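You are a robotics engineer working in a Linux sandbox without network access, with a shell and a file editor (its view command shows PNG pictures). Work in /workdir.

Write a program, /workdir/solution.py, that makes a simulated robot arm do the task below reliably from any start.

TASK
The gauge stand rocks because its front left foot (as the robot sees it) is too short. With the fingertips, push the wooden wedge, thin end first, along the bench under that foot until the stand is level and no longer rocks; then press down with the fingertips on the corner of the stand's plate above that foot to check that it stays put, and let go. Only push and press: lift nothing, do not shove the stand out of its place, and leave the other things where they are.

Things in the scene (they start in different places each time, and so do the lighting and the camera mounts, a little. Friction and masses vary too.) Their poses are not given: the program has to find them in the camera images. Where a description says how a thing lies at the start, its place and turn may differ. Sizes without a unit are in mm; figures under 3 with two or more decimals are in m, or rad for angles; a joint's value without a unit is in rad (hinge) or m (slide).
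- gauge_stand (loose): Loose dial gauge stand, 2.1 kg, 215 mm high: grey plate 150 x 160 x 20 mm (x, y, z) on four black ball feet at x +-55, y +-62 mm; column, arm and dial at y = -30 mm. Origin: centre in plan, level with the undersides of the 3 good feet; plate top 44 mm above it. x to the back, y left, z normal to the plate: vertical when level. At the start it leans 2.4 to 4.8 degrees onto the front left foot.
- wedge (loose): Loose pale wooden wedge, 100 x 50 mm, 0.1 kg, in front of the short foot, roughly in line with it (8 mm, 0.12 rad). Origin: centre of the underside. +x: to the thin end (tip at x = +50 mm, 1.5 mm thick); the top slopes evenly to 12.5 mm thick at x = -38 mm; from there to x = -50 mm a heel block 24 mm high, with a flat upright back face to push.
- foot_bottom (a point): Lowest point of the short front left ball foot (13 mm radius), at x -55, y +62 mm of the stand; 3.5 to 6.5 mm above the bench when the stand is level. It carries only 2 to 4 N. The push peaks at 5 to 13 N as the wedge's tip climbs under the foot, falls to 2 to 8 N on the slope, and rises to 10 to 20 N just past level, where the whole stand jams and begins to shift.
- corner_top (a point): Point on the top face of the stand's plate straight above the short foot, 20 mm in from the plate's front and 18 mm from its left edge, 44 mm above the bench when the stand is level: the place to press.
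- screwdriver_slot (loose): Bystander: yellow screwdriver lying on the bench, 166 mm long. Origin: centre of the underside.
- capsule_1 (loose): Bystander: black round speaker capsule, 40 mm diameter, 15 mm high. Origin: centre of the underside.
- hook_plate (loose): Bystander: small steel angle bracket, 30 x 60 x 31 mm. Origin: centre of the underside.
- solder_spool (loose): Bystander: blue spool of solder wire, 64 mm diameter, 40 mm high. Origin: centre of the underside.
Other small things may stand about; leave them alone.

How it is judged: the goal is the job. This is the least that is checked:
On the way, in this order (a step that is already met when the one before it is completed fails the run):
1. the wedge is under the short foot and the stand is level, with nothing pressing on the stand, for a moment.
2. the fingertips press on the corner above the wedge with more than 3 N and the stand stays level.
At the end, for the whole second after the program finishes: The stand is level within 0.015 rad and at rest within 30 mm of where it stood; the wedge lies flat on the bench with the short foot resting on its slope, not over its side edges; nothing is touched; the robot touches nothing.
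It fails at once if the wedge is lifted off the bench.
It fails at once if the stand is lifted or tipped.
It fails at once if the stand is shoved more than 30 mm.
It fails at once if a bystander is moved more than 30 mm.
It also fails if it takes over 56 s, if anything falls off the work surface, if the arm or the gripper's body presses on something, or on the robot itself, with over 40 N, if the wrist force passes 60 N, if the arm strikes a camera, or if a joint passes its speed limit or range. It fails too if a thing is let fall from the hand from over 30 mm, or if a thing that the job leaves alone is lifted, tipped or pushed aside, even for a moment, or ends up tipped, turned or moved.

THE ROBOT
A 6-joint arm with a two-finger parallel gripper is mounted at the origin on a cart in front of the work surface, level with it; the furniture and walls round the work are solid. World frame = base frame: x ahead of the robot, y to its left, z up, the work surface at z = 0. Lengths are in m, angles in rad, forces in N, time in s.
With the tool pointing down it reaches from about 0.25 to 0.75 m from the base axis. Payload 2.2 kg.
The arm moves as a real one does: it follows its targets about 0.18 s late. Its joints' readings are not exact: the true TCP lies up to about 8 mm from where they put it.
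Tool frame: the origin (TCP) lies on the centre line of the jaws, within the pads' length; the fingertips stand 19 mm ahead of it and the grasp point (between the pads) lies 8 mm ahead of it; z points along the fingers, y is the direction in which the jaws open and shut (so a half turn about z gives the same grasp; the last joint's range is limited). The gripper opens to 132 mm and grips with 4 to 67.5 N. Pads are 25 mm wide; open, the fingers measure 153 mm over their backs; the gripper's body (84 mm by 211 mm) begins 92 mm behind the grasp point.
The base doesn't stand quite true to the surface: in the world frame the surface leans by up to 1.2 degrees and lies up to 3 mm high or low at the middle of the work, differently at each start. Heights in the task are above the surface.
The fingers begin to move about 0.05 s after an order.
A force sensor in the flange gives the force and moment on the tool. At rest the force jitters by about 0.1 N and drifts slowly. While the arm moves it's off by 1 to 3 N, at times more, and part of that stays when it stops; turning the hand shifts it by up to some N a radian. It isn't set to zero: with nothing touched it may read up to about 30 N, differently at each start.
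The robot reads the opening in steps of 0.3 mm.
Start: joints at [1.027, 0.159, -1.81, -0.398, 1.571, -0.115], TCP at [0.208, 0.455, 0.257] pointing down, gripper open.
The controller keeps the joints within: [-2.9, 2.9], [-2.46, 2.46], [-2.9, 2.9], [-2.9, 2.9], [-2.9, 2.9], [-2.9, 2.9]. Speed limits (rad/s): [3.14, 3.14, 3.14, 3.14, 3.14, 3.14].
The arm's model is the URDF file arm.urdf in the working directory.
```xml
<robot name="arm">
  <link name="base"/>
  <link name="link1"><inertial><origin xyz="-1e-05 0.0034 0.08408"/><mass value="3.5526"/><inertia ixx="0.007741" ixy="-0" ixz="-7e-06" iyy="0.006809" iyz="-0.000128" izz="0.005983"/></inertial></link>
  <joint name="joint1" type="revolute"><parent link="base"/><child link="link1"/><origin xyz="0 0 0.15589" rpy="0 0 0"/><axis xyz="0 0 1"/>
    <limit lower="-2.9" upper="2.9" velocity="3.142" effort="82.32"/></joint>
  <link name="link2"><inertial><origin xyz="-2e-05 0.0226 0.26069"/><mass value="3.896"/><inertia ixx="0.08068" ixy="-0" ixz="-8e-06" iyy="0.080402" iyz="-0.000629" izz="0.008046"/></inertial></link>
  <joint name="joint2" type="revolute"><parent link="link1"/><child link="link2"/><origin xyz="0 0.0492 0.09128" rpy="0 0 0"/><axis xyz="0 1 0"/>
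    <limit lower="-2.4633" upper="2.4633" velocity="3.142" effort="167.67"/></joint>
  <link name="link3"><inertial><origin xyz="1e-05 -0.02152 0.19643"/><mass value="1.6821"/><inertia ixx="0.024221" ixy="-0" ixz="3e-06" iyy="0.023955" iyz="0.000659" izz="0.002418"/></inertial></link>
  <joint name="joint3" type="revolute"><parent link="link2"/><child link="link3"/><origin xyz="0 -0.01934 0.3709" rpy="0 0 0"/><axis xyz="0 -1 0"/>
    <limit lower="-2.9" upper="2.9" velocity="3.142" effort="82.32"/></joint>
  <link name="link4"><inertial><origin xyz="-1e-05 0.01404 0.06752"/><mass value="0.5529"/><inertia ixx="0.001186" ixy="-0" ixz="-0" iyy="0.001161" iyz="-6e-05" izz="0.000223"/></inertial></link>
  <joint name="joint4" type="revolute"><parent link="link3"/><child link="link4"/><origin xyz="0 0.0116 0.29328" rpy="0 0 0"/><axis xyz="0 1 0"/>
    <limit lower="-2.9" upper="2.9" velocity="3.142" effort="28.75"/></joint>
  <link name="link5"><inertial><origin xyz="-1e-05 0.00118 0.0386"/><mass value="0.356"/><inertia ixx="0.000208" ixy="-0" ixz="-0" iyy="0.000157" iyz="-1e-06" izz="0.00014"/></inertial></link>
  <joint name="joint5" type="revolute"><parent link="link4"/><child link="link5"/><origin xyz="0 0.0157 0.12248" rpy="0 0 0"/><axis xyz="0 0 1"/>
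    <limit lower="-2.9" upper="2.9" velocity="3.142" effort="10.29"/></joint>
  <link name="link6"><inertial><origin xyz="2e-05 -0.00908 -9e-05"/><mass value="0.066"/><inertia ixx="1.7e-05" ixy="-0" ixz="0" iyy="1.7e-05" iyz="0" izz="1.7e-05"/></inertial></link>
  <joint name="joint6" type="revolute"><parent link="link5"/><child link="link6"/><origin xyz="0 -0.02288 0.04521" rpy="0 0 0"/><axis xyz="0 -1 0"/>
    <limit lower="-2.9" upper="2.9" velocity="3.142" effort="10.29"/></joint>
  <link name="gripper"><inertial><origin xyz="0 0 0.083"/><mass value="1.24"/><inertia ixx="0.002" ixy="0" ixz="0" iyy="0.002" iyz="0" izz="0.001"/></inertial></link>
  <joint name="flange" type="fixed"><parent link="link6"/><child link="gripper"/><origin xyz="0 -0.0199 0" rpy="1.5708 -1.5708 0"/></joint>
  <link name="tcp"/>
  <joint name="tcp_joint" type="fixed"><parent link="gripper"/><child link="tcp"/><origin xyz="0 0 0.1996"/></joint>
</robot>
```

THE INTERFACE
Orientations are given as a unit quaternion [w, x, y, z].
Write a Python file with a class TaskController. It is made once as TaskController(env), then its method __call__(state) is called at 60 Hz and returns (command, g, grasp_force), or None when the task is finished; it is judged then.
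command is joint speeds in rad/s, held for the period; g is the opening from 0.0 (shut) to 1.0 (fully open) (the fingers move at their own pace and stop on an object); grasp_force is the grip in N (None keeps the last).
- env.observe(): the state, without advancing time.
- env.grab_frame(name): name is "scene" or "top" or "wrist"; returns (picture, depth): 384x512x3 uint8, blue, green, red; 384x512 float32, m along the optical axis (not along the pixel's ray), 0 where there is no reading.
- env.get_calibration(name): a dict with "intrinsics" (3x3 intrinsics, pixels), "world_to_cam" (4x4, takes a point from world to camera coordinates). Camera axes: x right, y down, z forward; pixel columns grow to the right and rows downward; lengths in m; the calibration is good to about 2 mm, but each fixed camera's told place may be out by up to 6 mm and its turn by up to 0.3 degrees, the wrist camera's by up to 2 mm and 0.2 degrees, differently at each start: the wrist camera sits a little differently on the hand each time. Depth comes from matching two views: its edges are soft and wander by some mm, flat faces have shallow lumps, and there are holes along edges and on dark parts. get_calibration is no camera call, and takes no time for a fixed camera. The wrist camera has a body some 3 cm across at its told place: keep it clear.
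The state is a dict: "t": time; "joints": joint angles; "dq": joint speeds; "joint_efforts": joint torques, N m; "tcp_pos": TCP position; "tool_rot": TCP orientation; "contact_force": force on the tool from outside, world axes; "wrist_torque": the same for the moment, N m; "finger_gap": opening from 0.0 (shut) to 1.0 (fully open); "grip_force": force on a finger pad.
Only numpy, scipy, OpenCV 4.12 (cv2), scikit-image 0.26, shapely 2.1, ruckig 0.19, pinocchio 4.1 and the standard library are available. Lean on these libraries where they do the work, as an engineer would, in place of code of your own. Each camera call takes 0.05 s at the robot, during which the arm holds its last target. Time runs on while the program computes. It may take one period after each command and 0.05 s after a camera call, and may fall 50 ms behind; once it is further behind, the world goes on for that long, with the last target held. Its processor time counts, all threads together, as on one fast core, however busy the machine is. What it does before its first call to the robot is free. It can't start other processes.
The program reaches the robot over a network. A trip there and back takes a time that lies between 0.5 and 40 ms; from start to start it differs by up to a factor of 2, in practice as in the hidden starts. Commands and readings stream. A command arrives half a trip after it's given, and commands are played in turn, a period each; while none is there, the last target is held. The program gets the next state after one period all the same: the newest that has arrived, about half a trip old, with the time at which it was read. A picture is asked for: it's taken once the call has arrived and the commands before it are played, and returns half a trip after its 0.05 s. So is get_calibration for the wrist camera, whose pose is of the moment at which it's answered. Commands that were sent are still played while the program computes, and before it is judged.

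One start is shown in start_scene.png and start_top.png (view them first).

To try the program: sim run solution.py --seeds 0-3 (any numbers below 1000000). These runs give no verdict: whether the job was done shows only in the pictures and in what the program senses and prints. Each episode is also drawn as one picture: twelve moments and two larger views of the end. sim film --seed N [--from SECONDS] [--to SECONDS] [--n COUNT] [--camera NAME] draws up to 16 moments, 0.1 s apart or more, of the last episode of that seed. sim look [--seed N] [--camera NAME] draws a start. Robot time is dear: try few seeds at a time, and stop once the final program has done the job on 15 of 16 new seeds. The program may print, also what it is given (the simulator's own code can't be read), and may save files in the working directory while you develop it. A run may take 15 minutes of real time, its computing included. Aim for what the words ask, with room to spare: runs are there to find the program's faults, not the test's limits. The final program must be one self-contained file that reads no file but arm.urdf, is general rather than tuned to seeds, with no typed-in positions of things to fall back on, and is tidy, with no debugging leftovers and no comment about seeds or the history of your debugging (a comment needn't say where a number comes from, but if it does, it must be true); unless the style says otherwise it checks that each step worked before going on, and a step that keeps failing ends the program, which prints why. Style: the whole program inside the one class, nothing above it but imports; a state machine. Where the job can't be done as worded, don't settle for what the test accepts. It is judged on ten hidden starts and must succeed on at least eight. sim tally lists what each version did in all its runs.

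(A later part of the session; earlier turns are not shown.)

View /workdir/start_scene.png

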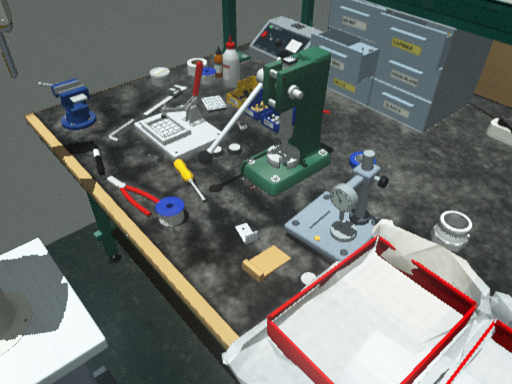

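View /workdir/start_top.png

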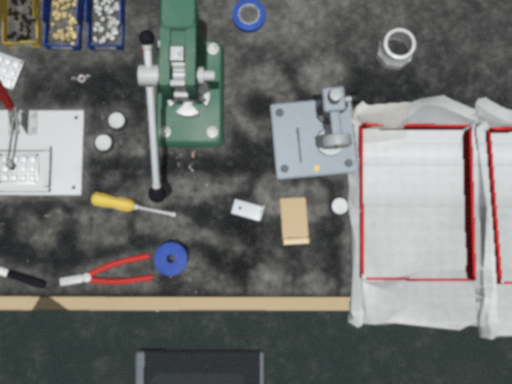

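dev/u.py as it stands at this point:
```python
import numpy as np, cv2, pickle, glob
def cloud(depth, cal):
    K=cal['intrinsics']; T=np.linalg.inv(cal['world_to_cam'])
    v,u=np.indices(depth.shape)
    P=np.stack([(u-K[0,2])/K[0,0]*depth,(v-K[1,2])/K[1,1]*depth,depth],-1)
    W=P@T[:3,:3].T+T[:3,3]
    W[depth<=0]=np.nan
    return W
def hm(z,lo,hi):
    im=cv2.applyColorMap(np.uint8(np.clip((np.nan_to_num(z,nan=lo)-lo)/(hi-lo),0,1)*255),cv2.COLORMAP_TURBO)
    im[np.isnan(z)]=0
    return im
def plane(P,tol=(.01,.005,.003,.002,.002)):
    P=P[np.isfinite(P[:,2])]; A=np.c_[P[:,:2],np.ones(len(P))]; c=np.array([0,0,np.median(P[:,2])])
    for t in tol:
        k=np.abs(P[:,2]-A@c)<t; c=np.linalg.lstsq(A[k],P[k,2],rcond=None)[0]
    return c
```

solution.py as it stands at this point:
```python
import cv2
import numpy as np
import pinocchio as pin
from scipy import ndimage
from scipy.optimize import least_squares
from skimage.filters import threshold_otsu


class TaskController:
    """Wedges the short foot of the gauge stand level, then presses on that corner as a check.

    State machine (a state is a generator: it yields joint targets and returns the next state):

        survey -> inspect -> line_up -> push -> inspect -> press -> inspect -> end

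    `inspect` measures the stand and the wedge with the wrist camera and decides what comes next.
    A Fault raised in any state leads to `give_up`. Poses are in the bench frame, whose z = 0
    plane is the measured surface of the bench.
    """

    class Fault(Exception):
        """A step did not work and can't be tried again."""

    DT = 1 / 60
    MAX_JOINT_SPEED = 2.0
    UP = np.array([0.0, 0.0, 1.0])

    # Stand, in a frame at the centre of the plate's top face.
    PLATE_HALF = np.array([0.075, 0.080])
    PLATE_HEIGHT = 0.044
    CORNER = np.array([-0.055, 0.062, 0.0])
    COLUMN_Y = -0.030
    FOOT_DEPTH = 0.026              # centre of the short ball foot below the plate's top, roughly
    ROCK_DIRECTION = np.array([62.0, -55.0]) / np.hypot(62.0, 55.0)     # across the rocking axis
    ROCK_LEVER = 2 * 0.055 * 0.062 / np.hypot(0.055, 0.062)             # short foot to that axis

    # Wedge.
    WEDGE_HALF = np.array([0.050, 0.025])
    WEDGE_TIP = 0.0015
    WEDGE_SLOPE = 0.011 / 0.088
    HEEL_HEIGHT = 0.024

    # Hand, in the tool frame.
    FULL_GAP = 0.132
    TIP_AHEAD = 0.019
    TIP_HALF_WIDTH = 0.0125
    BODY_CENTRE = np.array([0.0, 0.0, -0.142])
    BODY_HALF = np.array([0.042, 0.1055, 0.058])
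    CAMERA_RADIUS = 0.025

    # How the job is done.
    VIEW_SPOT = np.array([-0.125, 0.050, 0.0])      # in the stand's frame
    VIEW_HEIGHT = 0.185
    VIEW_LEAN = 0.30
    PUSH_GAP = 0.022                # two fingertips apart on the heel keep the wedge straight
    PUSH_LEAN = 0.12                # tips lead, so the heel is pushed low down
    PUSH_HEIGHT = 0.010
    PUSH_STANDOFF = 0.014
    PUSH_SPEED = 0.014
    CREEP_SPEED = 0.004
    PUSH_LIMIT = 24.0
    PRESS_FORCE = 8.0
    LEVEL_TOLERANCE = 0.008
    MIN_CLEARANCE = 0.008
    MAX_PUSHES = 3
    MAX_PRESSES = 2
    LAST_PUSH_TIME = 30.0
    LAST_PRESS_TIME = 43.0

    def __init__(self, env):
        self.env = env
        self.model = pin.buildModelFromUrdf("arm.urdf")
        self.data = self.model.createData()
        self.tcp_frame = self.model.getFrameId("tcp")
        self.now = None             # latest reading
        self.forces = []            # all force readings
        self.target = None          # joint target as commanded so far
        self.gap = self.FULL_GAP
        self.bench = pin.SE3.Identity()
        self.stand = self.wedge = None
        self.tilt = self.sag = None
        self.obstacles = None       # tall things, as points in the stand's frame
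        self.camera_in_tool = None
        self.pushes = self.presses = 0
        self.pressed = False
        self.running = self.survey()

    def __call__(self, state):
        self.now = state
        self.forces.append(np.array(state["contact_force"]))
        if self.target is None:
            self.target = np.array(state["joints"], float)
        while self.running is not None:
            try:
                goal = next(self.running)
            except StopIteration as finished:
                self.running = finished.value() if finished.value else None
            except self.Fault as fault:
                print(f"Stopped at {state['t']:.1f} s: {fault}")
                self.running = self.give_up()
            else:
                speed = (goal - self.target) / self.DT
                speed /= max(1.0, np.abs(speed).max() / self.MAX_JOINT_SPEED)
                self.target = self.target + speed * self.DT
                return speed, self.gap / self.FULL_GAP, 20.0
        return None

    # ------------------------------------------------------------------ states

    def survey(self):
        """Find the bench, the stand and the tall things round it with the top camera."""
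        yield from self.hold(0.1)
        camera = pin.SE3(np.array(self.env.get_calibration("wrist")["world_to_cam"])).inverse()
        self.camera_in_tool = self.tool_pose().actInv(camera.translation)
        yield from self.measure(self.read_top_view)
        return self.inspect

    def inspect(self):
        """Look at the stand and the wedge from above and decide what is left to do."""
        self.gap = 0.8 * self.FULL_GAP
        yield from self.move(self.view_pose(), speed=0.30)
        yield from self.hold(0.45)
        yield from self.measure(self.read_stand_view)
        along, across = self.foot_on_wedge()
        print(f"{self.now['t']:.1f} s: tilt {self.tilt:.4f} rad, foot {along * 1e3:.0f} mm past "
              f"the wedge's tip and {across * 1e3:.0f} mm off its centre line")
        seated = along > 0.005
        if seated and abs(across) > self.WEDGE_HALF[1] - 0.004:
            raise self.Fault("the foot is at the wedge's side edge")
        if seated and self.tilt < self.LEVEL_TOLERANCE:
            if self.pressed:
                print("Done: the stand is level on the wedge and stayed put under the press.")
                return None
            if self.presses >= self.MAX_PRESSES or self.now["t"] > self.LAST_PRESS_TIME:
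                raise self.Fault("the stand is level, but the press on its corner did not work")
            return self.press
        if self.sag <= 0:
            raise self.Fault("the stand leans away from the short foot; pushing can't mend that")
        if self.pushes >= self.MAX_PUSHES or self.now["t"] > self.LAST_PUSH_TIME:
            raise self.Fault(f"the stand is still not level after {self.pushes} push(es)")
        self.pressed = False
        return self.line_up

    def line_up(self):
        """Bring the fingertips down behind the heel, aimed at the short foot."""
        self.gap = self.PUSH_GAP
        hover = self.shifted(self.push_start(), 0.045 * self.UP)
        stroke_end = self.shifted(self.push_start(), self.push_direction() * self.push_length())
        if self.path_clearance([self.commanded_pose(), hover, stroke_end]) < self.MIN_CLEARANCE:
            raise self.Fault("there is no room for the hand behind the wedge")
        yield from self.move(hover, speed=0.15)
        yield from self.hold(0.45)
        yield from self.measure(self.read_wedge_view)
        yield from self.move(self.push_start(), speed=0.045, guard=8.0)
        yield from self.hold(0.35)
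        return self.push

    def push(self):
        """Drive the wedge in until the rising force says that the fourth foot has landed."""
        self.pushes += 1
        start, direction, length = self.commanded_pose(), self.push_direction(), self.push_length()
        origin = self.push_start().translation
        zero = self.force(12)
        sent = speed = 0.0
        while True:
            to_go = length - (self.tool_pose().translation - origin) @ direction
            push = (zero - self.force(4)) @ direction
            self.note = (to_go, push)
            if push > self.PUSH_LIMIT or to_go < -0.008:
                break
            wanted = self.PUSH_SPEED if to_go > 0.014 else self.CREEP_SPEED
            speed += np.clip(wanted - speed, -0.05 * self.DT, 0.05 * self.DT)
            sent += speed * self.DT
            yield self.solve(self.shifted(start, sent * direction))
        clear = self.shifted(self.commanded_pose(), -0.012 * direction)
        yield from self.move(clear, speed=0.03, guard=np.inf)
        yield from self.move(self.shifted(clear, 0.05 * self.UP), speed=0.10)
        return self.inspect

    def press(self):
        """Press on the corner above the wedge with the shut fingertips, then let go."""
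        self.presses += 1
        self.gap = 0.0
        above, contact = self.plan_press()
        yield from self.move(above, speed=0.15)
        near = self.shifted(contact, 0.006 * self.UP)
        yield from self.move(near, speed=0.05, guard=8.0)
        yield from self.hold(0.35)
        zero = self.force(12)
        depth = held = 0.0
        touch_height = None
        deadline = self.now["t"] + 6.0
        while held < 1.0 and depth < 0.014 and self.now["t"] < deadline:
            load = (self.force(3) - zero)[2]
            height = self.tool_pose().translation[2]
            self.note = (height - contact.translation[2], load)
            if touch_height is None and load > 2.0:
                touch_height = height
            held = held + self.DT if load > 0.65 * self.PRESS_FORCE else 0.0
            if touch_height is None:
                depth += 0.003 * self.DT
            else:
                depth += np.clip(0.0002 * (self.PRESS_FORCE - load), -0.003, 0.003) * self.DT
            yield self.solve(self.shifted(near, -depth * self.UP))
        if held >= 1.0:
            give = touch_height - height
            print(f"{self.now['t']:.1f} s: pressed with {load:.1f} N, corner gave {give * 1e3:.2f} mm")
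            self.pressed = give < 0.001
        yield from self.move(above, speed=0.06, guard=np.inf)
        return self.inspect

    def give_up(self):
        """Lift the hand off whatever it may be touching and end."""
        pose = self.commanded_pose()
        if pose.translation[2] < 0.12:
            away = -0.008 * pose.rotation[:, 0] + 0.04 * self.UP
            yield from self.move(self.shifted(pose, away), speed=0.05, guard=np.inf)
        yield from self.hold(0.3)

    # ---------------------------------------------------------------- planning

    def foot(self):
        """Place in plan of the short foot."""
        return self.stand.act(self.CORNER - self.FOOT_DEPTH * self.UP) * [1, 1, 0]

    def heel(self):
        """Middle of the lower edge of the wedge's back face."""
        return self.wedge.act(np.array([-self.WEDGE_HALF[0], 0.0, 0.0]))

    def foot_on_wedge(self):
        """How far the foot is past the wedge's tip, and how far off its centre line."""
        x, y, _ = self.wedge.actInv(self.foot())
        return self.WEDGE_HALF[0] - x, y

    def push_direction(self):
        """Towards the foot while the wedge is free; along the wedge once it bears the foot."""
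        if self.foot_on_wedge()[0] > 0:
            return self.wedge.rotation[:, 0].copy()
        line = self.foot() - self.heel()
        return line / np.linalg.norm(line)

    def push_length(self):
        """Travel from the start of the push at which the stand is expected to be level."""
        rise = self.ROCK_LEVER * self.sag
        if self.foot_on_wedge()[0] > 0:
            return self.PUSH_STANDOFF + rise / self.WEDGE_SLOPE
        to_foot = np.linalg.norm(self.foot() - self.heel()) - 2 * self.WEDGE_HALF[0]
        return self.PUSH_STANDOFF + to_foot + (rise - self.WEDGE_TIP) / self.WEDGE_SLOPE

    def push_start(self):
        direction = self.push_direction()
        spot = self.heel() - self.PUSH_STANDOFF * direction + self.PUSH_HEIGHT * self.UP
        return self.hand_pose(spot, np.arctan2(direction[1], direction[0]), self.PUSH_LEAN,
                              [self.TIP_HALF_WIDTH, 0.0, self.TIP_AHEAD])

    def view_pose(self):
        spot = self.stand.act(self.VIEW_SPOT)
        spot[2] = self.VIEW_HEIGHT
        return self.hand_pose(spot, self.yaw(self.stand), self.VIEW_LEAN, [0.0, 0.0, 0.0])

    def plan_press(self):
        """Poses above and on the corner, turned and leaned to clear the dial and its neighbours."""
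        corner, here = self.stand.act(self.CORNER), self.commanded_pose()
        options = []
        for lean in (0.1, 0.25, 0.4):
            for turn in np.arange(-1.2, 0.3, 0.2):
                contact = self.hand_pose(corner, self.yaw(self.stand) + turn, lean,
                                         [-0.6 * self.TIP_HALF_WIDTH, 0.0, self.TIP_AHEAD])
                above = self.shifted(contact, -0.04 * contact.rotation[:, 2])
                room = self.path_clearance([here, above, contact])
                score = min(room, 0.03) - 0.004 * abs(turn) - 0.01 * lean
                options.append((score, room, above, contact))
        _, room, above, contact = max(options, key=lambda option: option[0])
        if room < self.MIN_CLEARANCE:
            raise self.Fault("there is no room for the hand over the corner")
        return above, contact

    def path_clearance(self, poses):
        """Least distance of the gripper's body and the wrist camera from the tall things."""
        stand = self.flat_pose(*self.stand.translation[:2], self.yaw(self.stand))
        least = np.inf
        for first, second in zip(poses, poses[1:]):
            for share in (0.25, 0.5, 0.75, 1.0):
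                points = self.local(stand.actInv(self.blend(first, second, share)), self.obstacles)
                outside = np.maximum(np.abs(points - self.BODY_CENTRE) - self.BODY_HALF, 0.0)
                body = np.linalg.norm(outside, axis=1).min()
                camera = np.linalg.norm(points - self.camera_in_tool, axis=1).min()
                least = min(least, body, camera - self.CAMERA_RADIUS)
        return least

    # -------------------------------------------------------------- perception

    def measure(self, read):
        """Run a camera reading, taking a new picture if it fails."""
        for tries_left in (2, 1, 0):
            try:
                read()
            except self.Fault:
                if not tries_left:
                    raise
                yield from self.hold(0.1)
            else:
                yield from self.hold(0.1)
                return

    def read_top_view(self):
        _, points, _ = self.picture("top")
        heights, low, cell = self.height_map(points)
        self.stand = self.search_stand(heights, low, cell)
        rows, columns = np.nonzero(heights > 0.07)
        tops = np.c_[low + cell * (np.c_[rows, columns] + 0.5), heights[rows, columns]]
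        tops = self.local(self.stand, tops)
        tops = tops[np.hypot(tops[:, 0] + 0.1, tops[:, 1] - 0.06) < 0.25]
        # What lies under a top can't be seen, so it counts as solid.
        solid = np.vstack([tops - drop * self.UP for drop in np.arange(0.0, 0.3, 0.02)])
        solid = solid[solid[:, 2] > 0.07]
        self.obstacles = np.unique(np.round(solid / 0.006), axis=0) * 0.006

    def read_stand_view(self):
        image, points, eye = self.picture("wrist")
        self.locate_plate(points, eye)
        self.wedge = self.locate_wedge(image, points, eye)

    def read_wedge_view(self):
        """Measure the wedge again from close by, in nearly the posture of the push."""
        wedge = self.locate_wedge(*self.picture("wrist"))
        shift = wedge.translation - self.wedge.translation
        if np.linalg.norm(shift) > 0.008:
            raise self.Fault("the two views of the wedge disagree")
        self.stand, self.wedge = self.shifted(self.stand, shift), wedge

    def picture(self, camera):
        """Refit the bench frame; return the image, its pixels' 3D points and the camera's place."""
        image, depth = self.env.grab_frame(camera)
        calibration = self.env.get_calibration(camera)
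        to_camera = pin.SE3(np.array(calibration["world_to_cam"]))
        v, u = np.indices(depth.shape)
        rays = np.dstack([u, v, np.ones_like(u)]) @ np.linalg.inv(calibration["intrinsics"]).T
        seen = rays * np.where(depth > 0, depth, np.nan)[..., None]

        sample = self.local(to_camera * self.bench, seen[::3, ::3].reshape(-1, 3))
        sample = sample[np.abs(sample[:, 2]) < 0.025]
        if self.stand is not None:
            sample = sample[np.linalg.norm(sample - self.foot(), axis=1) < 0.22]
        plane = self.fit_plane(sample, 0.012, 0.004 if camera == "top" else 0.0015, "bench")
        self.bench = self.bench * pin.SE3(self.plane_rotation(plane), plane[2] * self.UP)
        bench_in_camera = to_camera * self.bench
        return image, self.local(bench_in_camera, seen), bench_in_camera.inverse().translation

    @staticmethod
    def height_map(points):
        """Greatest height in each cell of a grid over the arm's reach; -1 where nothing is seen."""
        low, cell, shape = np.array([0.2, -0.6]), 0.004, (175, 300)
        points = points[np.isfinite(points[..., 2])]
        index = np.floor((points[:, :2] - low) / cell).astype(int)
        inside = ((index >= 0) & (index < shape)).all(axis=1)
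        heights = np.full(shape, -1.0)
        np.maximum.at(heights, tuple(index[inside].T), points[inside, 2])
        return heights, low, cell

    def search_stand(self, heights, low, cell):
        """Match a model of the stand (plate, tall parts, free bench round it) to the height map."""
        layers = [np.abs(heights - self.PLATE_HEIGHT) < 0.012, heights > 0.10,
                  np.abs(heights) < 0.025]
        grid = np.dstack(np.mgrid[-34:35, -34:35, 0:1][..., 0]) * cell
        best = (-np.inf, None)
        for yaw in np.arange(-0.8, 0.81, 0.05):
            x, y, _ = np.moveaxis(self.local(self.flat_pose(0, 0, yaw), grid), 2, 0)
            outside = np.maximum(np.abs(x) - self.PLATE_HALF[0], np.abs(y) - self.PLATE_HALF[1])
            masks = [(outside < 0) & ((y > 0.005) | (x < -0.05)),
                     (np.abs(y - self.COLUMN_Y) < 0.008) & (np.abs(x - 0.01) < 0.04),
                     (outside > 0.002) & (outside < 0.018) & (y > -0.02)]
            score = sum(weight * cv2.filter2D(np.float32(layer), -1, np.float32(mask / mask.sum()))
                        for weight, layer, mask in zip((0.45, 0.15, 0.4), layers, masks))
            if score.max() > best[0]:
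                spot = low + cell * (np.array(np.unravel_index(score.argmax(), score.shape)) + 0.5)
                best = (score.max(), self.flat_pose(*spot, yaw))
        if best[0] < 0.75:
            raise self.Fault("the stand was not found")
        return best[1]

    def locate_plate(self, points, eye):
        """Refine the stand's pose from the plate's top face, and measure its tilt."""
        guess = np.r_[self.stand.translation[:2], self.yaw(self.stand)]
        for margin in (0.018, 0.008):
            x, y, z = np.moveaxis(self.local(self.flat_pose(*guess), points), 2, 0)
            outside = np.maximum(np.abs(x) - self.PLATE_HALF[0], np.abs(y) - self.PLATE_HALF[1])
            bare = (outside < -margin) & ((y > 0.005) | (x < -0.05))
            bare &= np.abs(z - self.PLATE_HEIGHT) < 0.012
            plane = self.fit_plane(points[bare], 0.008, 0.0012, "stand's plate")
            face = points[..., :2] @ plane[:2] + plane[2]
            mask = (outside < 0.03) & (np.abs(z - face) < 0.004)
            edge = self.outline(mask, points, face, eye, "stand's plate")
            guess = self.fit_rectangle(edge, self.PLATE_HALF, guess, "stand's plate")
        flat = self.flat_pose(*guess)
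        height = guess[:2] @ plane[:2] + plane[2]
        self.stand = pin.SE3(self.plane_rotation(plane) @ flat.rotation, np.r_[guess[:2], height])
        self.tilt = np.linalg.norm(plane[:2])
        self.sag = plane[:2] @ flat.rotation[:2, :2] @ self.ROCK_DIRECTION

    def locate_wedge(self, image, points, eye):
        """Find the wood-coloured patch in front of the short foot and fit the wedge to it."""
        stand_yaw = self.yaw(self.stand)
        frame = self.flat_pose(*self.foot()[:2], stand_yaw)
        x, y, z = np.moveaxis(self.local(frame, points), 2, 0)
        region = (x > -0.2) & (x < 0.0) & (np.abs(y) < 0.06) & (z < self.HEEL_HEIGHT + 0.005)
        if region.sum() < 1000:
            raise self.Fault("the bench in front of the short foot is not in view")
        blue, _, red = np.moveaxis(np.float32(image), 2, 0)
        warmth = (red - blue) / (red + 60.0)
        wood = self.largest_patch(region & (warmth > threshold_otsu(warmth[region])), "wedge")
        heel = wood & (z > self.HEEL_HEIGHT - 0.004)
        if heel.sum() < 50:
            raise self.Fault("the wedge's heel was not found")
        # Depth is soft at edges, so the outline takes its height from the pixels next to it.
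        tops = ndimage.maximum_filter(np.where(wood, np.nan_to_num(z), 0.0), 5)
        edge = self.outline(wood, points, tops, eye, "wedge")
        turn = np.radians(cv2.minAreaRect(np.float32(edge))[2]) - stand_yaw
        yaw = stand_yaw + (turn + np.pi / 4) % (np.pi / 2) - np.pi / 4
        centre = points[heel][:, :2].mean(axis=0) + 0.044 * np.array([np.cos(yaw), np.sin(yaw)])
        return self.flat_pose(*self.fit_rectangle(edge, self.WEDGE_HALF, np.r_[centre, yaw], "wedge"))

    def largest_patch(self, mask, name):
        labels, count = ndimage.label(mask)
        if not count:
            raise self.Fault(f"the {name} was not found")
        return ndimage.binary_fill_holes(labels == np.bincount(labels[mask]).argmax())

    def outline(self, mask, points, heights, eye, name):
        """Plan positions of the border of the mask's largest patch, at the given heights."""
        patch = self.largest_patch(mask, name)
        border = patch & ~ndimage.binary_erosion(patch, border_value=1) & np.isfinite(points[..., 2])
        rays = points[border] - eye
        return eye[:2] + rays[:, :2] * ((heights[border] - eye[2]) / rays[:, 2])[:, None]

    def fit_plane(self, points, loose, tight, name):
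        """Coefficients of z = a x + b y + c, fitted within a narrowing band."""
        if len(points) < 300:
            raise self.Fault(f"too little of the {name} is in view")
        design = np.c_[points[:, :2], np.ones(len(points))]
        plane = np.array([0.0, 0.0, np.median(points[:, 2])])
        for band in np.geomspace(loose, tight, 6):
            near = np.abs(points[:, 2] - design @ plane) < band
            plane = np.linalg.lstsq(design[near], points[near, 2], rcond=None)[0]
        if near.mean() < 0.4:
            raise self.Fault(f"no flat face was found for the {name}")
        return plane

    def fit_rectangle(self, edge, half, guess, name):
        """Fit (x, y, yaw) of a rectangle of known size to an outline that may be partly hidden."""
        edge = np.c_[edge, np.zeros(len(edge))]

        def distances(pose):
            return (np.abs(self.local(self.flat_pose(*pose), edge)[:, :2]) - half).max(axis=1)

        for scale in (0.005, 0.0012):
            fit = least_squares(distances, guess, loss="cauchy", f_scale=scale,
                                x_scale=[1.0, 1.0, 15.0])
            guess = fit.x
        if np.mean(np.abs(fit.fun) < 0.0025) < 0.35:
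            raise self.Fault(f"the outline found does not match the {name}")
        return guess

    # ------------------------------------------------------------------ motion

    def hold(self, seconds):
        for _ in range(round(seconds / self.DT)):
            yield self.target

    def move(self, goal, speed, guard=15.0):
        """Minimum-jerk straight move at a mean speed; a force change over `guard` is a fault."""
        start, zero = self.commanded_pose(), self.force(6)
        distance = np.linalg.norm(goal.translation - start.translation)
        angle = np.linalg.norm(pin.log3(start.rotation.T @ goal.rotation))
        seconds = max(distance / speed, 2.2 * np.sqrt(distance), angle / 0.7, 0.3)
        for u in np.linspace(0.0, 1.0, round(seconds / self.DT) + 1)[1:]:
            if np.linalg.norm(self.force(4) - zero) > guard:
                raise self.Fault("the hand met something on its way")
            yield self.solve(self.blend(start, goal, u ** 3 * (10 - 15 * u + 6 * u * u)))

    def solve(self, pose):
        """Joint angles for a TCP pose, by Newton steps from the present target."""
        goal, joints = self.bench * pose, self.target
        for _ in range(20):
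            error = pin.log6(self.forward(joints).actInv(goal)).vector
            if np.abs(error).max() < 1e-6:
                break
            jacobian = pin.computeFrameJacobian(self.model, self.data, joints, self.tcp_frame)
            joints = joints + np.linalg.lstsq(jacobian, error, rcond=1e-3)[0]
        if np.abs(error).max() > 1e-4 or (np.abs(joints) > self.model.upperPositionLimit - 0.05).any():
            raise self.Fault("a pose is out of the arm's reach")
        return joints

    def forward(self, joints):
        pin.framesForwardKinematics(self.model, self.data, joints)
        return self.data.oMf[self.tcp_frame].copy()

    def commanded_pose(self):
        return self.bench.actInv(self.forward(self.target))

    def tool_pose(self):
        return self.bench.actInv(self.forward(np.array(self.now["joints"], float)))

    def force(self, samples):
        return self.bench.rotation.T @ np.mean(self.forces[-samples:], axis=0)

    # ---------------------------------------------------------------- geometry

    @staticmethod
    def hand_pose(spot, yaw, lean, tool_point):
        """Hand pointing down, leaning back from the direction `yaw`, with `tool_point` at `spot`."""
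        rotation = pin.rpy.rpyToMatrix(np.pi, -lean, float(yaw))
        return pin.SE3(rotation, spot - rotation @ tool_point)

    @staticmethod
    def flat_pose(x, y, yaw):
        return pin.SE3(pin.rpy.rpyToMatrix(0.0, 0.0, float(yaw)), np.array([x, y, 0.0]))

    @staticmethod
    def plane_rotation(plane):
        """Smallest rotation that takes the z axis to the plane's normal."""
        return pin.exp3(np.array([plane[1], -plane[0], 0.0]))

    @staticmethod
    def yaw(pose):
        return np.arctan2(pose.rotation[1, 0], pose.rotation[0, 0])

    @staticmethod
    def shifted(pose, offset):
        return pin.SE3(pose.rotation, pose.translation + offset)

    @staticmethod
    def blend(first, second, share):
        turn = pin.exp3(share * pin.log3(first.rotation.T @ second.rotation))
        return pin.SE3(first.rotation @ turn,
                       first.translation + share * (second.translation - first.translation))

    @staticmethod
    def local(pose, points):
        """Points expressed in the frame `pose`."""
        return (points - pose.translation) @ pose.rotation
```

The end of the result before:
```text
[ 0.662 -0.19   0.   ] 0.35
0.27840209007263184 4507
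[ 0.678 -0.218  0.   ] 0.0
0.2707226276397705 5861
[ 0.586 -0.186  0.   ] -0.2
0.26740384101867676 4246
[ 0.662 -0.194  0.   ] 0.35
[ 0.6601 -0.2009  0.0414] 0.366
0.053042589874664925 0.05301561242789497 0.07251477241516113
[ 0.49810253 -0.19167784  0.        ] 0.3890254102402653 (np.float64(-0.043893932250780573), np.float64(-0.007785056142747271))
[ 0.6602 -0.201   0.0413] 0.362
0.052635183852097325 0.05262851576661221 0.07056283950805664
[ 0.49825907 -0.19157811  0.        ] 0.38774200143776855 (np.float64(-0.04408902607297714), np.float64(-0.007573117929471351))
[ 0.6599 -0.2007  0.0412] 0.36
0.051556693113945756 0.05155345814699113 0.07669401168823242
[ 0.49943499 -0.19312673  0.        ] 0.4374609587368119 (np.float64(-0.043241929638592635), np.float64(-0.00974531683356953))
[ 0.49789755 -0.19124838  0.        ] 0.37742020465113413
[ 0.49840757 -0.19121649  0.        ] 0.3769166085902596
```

```bash
cd /workdir; cat > dev/wrap.py <<'E'

import pickle, time
_Base = TaskController
class TaskController(_Base):
    def __init__(s, env):
        s.log=[]; s.frames=[]; s.note=None; s.info={}
        outer=s
        class E:
            def grab_frame(_,n):
                r=env.grab_frame(n); outer.frames.append([n,r,None,outer.now]); return r
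            def get_calibration(_,n):
                c=env.get_calibration(n)
                if outer.frames: outer.frames[-1][2]=c
                return c
        super().__init__(E())
    def plan_press(s):
        a,c=super().plan_press(); print('press room %.3f turn %.2f lean %.2f'%(s.path_clearance([s.commanded_pose(),a,c]),s.yaw(c)-s.yaw(s.stand),np.arcsin(c.rotation[2,0]))); return a,c
    def read_stand_view(s):
        super().read_stand_view(); print('  stand',s.stand.translation.round(4),round(s.yaw(s.stand),3),'sag %.4f'%s.sag,'wedge',s.wedge.translation[:2].round(4),round(s.yaw(s.wedge),3))
    def read_wedge_view(s):
        w=s.wedge; super().read_wedge_view()
        p=s.push_start(); room=s.path_clearance([p,s.shifted(p,s.push_direction()*s.push_length())])
        print('  close view shift',((s.wedge.translation-w.translation)*1e3).round(1),round(s.yaw(s.wedge)-s.yaw(w),3),'room %.3f'%room,'track',((s.tool_pose().translation-s.commanded_pose().translation)*1e3).round(1))
    def __call__(s, st):
        r=super().__call__(st)
        name=s.running.__name__ if s.running else 'end'
        g=s.running; loc={}
        if g is not None and g.gi_frame is not None and g.gi_yieldfrom is None:
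            loc={k:float(v) for k,v in g.gi_frame.f_locals.items() if isinstance(v,(float,np.floating))}
        s.log.append(dict(st,state=name,loc=loc))
        if r is None:
            f='/workdir/data/r_%d.pkl'%(time.time()*1000%1e8); pickle.dump(dict(log=s.log,frames=s.frames),open(f,'wb')); print(f)
        return r
E
sed -i '/self.note = /d' solution.py
cat > dev/go.sh <<'E'
cd /workdir; cat solution.py dev/wrap.py > dev/logged.py; sim run dev/logged.py --seeds $1 | tee dev/last.txt
E
cat > dev/plot.py <<'E'
import re,pickle,numpy as np,cv2
fs=re.findall(r'/workdir/data/r_\d+.pkl',open('/workdir/dev/last.txt').read()); ims=[]
for f in fs:
    L=pickle.load(open(f,'rb'))['log']; I=np.full((260,1200,3),255,np.uint8)
    for F in range(0,25,5): cv2.line(I,(0,240-F*10),(1200,240-F*10),(200,200,200))
    for x in range(-90,11,10): cv2.line(I,(750+x*8,0),(750+x*8,260),(200,200,200) if x else (0,0,255))
    P=np.array([(750-s['loc']['to_go']*8e3,240-10*s['loc']['push']) for s in L if s['state']=='push' and 'to_go' in s['loc']])
    if len(P): cv2.polylines(I,[np.int32(P)],False,(0,0,0))
    P=np.array([(s['t'],s['loc']['load']) for s in L if s['state']=='press' and 'load' in s['loc']])
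    if len(P): cv2.polylines(I,[np.int32(np.c_[860+(P[:,0]-P[0,0])*60,240-10*P[:,1]])],False,(255,0,0))
    ims.append(I)
cv2.imwrite('/workdir/pics/a.png',np.vstack(ims))
E
bash dev/go.sh 0-2; python dev/plot.py
```

View /workdir/pics/a.png

```text
seed 0: ran (27.3 s, 0.46 s of it while the program computed)
  peaks (forces smoothed over 0.04 s; joint_speed as a share of its limit): {'wrist_N': 30.24, 'joint_speed': 0.47}
  printed:
      stand [ 0.5749 -0.188   0.0413] -0.191 sag 0.0702 wedge [ 0.4606 -0.1018] -0.182
    3.3 s: tilt 0.0702 rad, foot -25 mm past the wedge's tip and -3 mm off its centre line
      close view shift [-0.1  0.2  0. ] 0.001 room 0.025 track [ 1.1 -0.3  1. ]
      stand [ 0.5767 -0.1899  0.0412] -0.199 sag -0.0020 wedge [ 0.5206 -0.1155] -0.226
    17.9 s: tilt 0.0020 rad, foot 35 mm past the wedge's tip and 1 mm off its centre line
    press room 0.030 turn -0.80 lean 0.25
    23.5 s: pressed with 8.0 N, corner gave 0.20 mm
      stand [ 0.5765 -0.1905  0.0413] -0.199 sag -0.0009 wedge [ 0.5204 -0.1153] -0.212
    26.0 s: tilt 0.0012 rad, foot 35 mm past the wedge's tip and -0 mm off its centre line
    Done: the stand is level on the wedge and stayed put under the press.
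    /workdir/data/r_14028802.pkl
seed 1: ran (26.7 s, 0.47 s of it while the program computed)
  peaks (forces smoothed over 0.04 s; joint_speed as a share of its limit): {'wrist_N': 31.72, 'joint_speed': 0.48}
  printed:
      stand [ 0.66   -0.2013  0.0413] 0.371 sag 0.0517 wedge [ 0.4981 -0.1914] 0.377
    3.6 s: tilt 0.0517 rad, foot -43 mm past the wedge's tip and -7 mm off its centre line
      close view shift [-0.2  0.3  0. ] -0.001 room 0.071 track [ 0.9 -0.5  1.1]
      stand [ 0.6619 -0.2019  0.0414] 0.364 sag -0.0009 wedge [ 0.5631 -0.1742] 0.328
    18.6 s: tilt 0.0011 rad, foot 23 mm past the wedge's tip and 2 mm off its centre line
    press room 0.032 turn -0.40 lean 0.40
    23.3 s: pressed with 7.5 N, corner gave 0.23 mm
      stand [ 0.6622 -0.2019  0.0413] 0.363 sag -0.0017 wedge [ 0.5632 -0.1744] 0.326
    25.4 s: tilt 0.0018 rad, foot 22 mm past the wedge's tip and 2 mm off its centre line
    Done: the stand is level on the wedge and stayed put under the press.
    /workdir/data/r_14029200.pkl
seed 2: ran (27.11 s, 0.43 s of it while the program computed)
  peaks (forces smoothed over 0.04 s; joint_speed as a share of its limit): {'wrist_N': 27.2, 'joint_speed': 0.46}
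  printed:
      stand [ 0.664  -0.2257  0.0413] -0.088 sag 0.0716 wedge [ 0.5321 -0.1475] -0.109
    3.6 s: tilt 0.0716 rad, foot -35 mm past the wedge's tip and -4 mm off its centre line
      close view shift [-0.3  0.4  0. ] 0.004 room 0.057 track [ 1.  -0.6  1.2]
      stand [ 0.6663 -0.2275  0.0415] -0.1 sag -0.0022 wedge [ 0.6059 -0.1599] -0.152
    19.4 s: tilt 0.0024 rad, foot 38 mm past the wedge's tip and 1 mm off its centre line
    press room 0.022 turn -0.40 lean 0.40
    23.8 s: pressed with 7.6 N, corner gave 0.26 mm
      stand [ 0.6664 -0.2277  0.0415] -0.102 sag -0.0022 wedge [ 0.6058 -0.1606] -0.159
    25.8 s: tilt 0.0023 rad, foot 38 mm past the wedge's tip and 2 mm off its centre line
    Done: the stand is level on the wedge and stayed put under the press.
    /workdir/data/r_14030230.pkl
seed 0 drawn, picture: /workdir/pics/film_8_0.png
seed 1 drawn, picture: /workdir/pics/film_8_1.png
seed 2 drawn, picture: /workdir/pics/film_8_2.png
3 run
```

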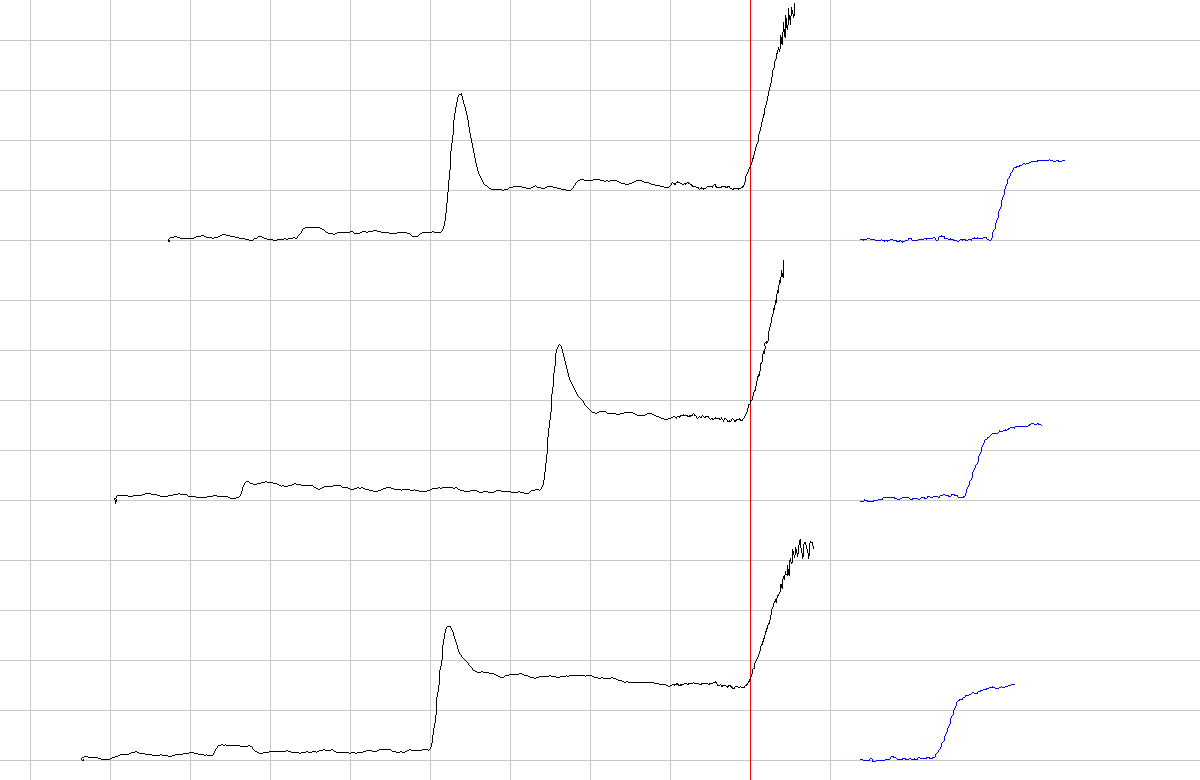

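View /workdir/pics/film_8_0.png

```bash
cd /workdir; sim film --seed 2 --from 21 --to 24.5 --n 4 --camera scene;  sim film --seed 2 --from 21 --to 24.5 --n 4 --camera top
```

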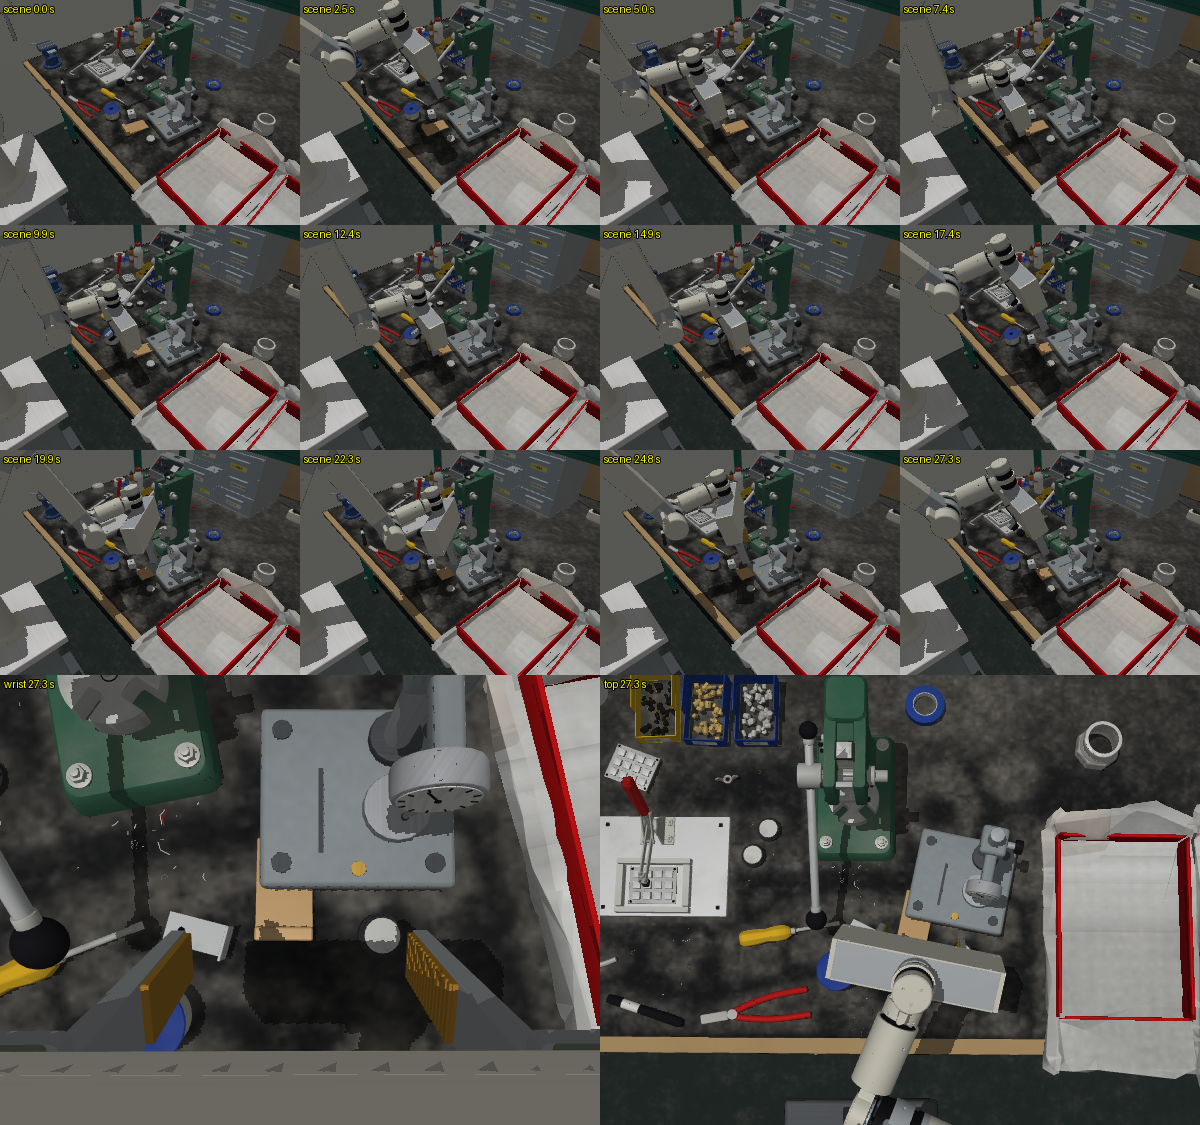

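```text
picture: /workdir/pics/part_0_2.png
picture: /workdir/pics/part_1_2.png
```

View /workdir/pics/part_0_2.png

```bash
cd /workdir; cat > dev/probe2.py <<'E'
import pickle, time, os
class TaskController:
    def __init__(s, env): s.env=env
    def __call__(s, st):
        d={'top':(s.env.grab_frame('top'), s.env.get_calibration('top'))}
        f='/workdir/data/t_%d_%d.pkl'%(time.time()*1000%1e8,os.getpid()); pickle.dump(d,open(f,'wb')); print(f)
E
sim run dev/probe2.py --seeds 10-39 > dev/tops.txt
cat > dev/off2.py <<'E'
import sys,os,time,re; sys.path.insert(0,'/workdir/dev'); sys.path.insert(0,'/workdir'); os.chdir('/workdir')
from u import *
src=open('solution.py').read().replace("        if best[0] < 0.75","        self.sc=best[0]\n        if best[0] < 0.75"); exec(src)
class Env:
    def grab_frame(s,n): return s.f[0]
    def get_calibration(s,n): return s.f[1]
ims=[]
for i,f in enumerate(re.findall(r'/workdir/data/t_\S+',open('dev/tops.txt').read())):
    d=pickle.load(open(f,'rb')); e=Env(); e.f=d['top']; c=TaskController(e); c.camera_in_tool=np.array([.0732,0,-.18])
    c.read_top_view(); c.stand=c.shifted(c.stand,.044*c.UP); c.sag=.08; v=c.view_pose(); c.commanded_pose=lambda:v
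    rs=[]
    for dy in (-.012,0,.012):
        c.wedge=c.flat_pose(*c.stand.act(np.array([-.14,.062+dy,0]))[:2],c.yaw(c.stand)); p=c.push_start()
        rs.append(c.path_clearance([v,c.shifted(p,.045*c.UP),c.shifted(p,c.push_direction()*c.push_length())]))
    a,k=c.plan_press()
    print(10+i,'%.2f'%c.sc,c.stand.translation[:2].round(3),'%.2f'%c.yaw(c.stand),np.round(rs,3),'press %.3f %.1f %.2f'%(c.path_clearance([v,a,k]),c.yaw(k)-c.yaw(c.stand),np.arcsin(k.rotation[2,0])))
    ims.append(e.f[0][0][50:290,130:390])
cv2.imwrite('pics/a.png',np.vstack([np.hstack(ims[i:i+6]) for i in range(0,30,6)]))
E
python dev/off2.py
```

View /workdir/pics/a.png

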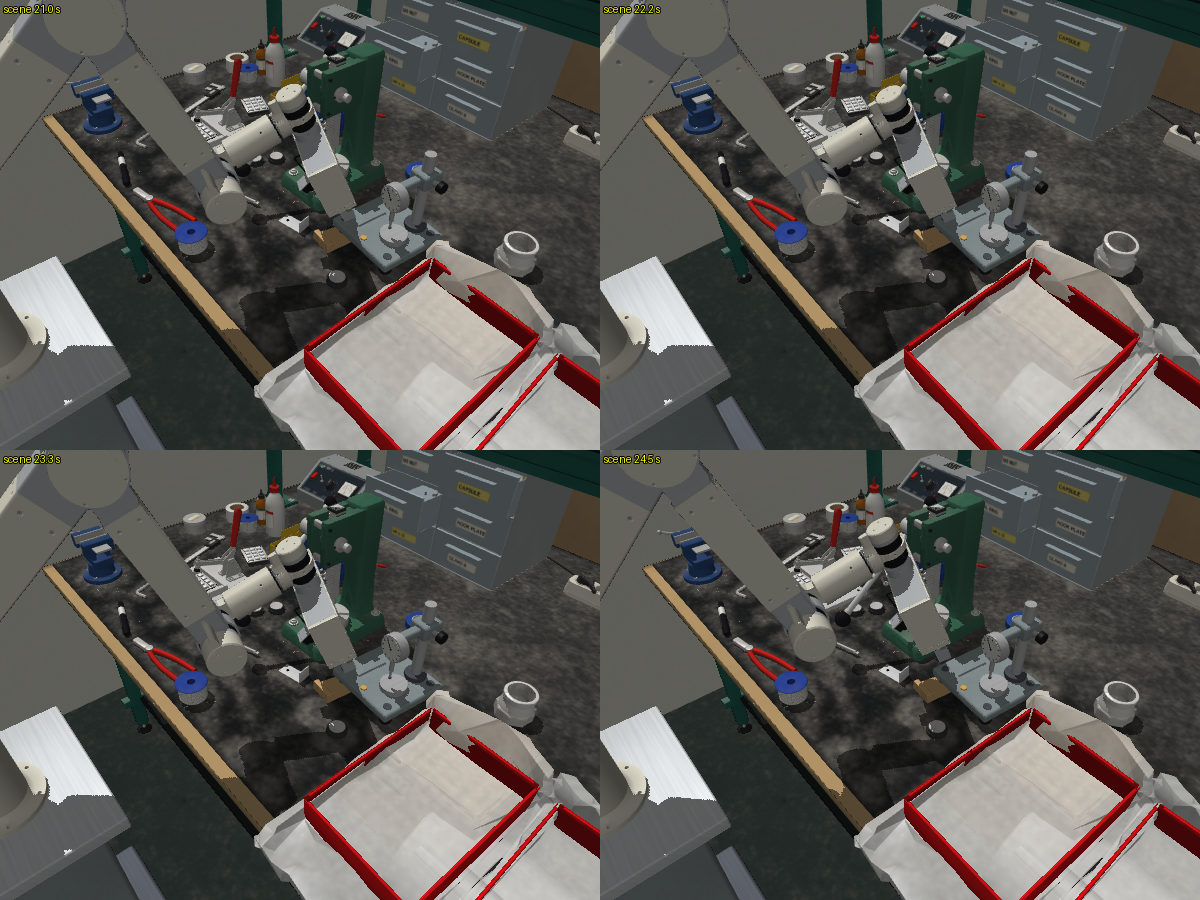

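```text
10 0.96 [ 0.622 -0.21 ] 0.20 [0.042 0.05  0.057] press 0.033 -0.4 0.40
11 0.95 [ 0.582 -0.186] -0.20 [0.035 0.031 0.024] press 0.030 -1.0 0.10
Traceback (most recent call last):
  File "/workdir/dev/off2.py", line 15, in <module>
    a,k=c.plan_press()
        ~~~~~~~~~~~~^^
  File "<string>", line 273, in plan_press
TaskController.Fault: there is no room for the hand over the corner
```

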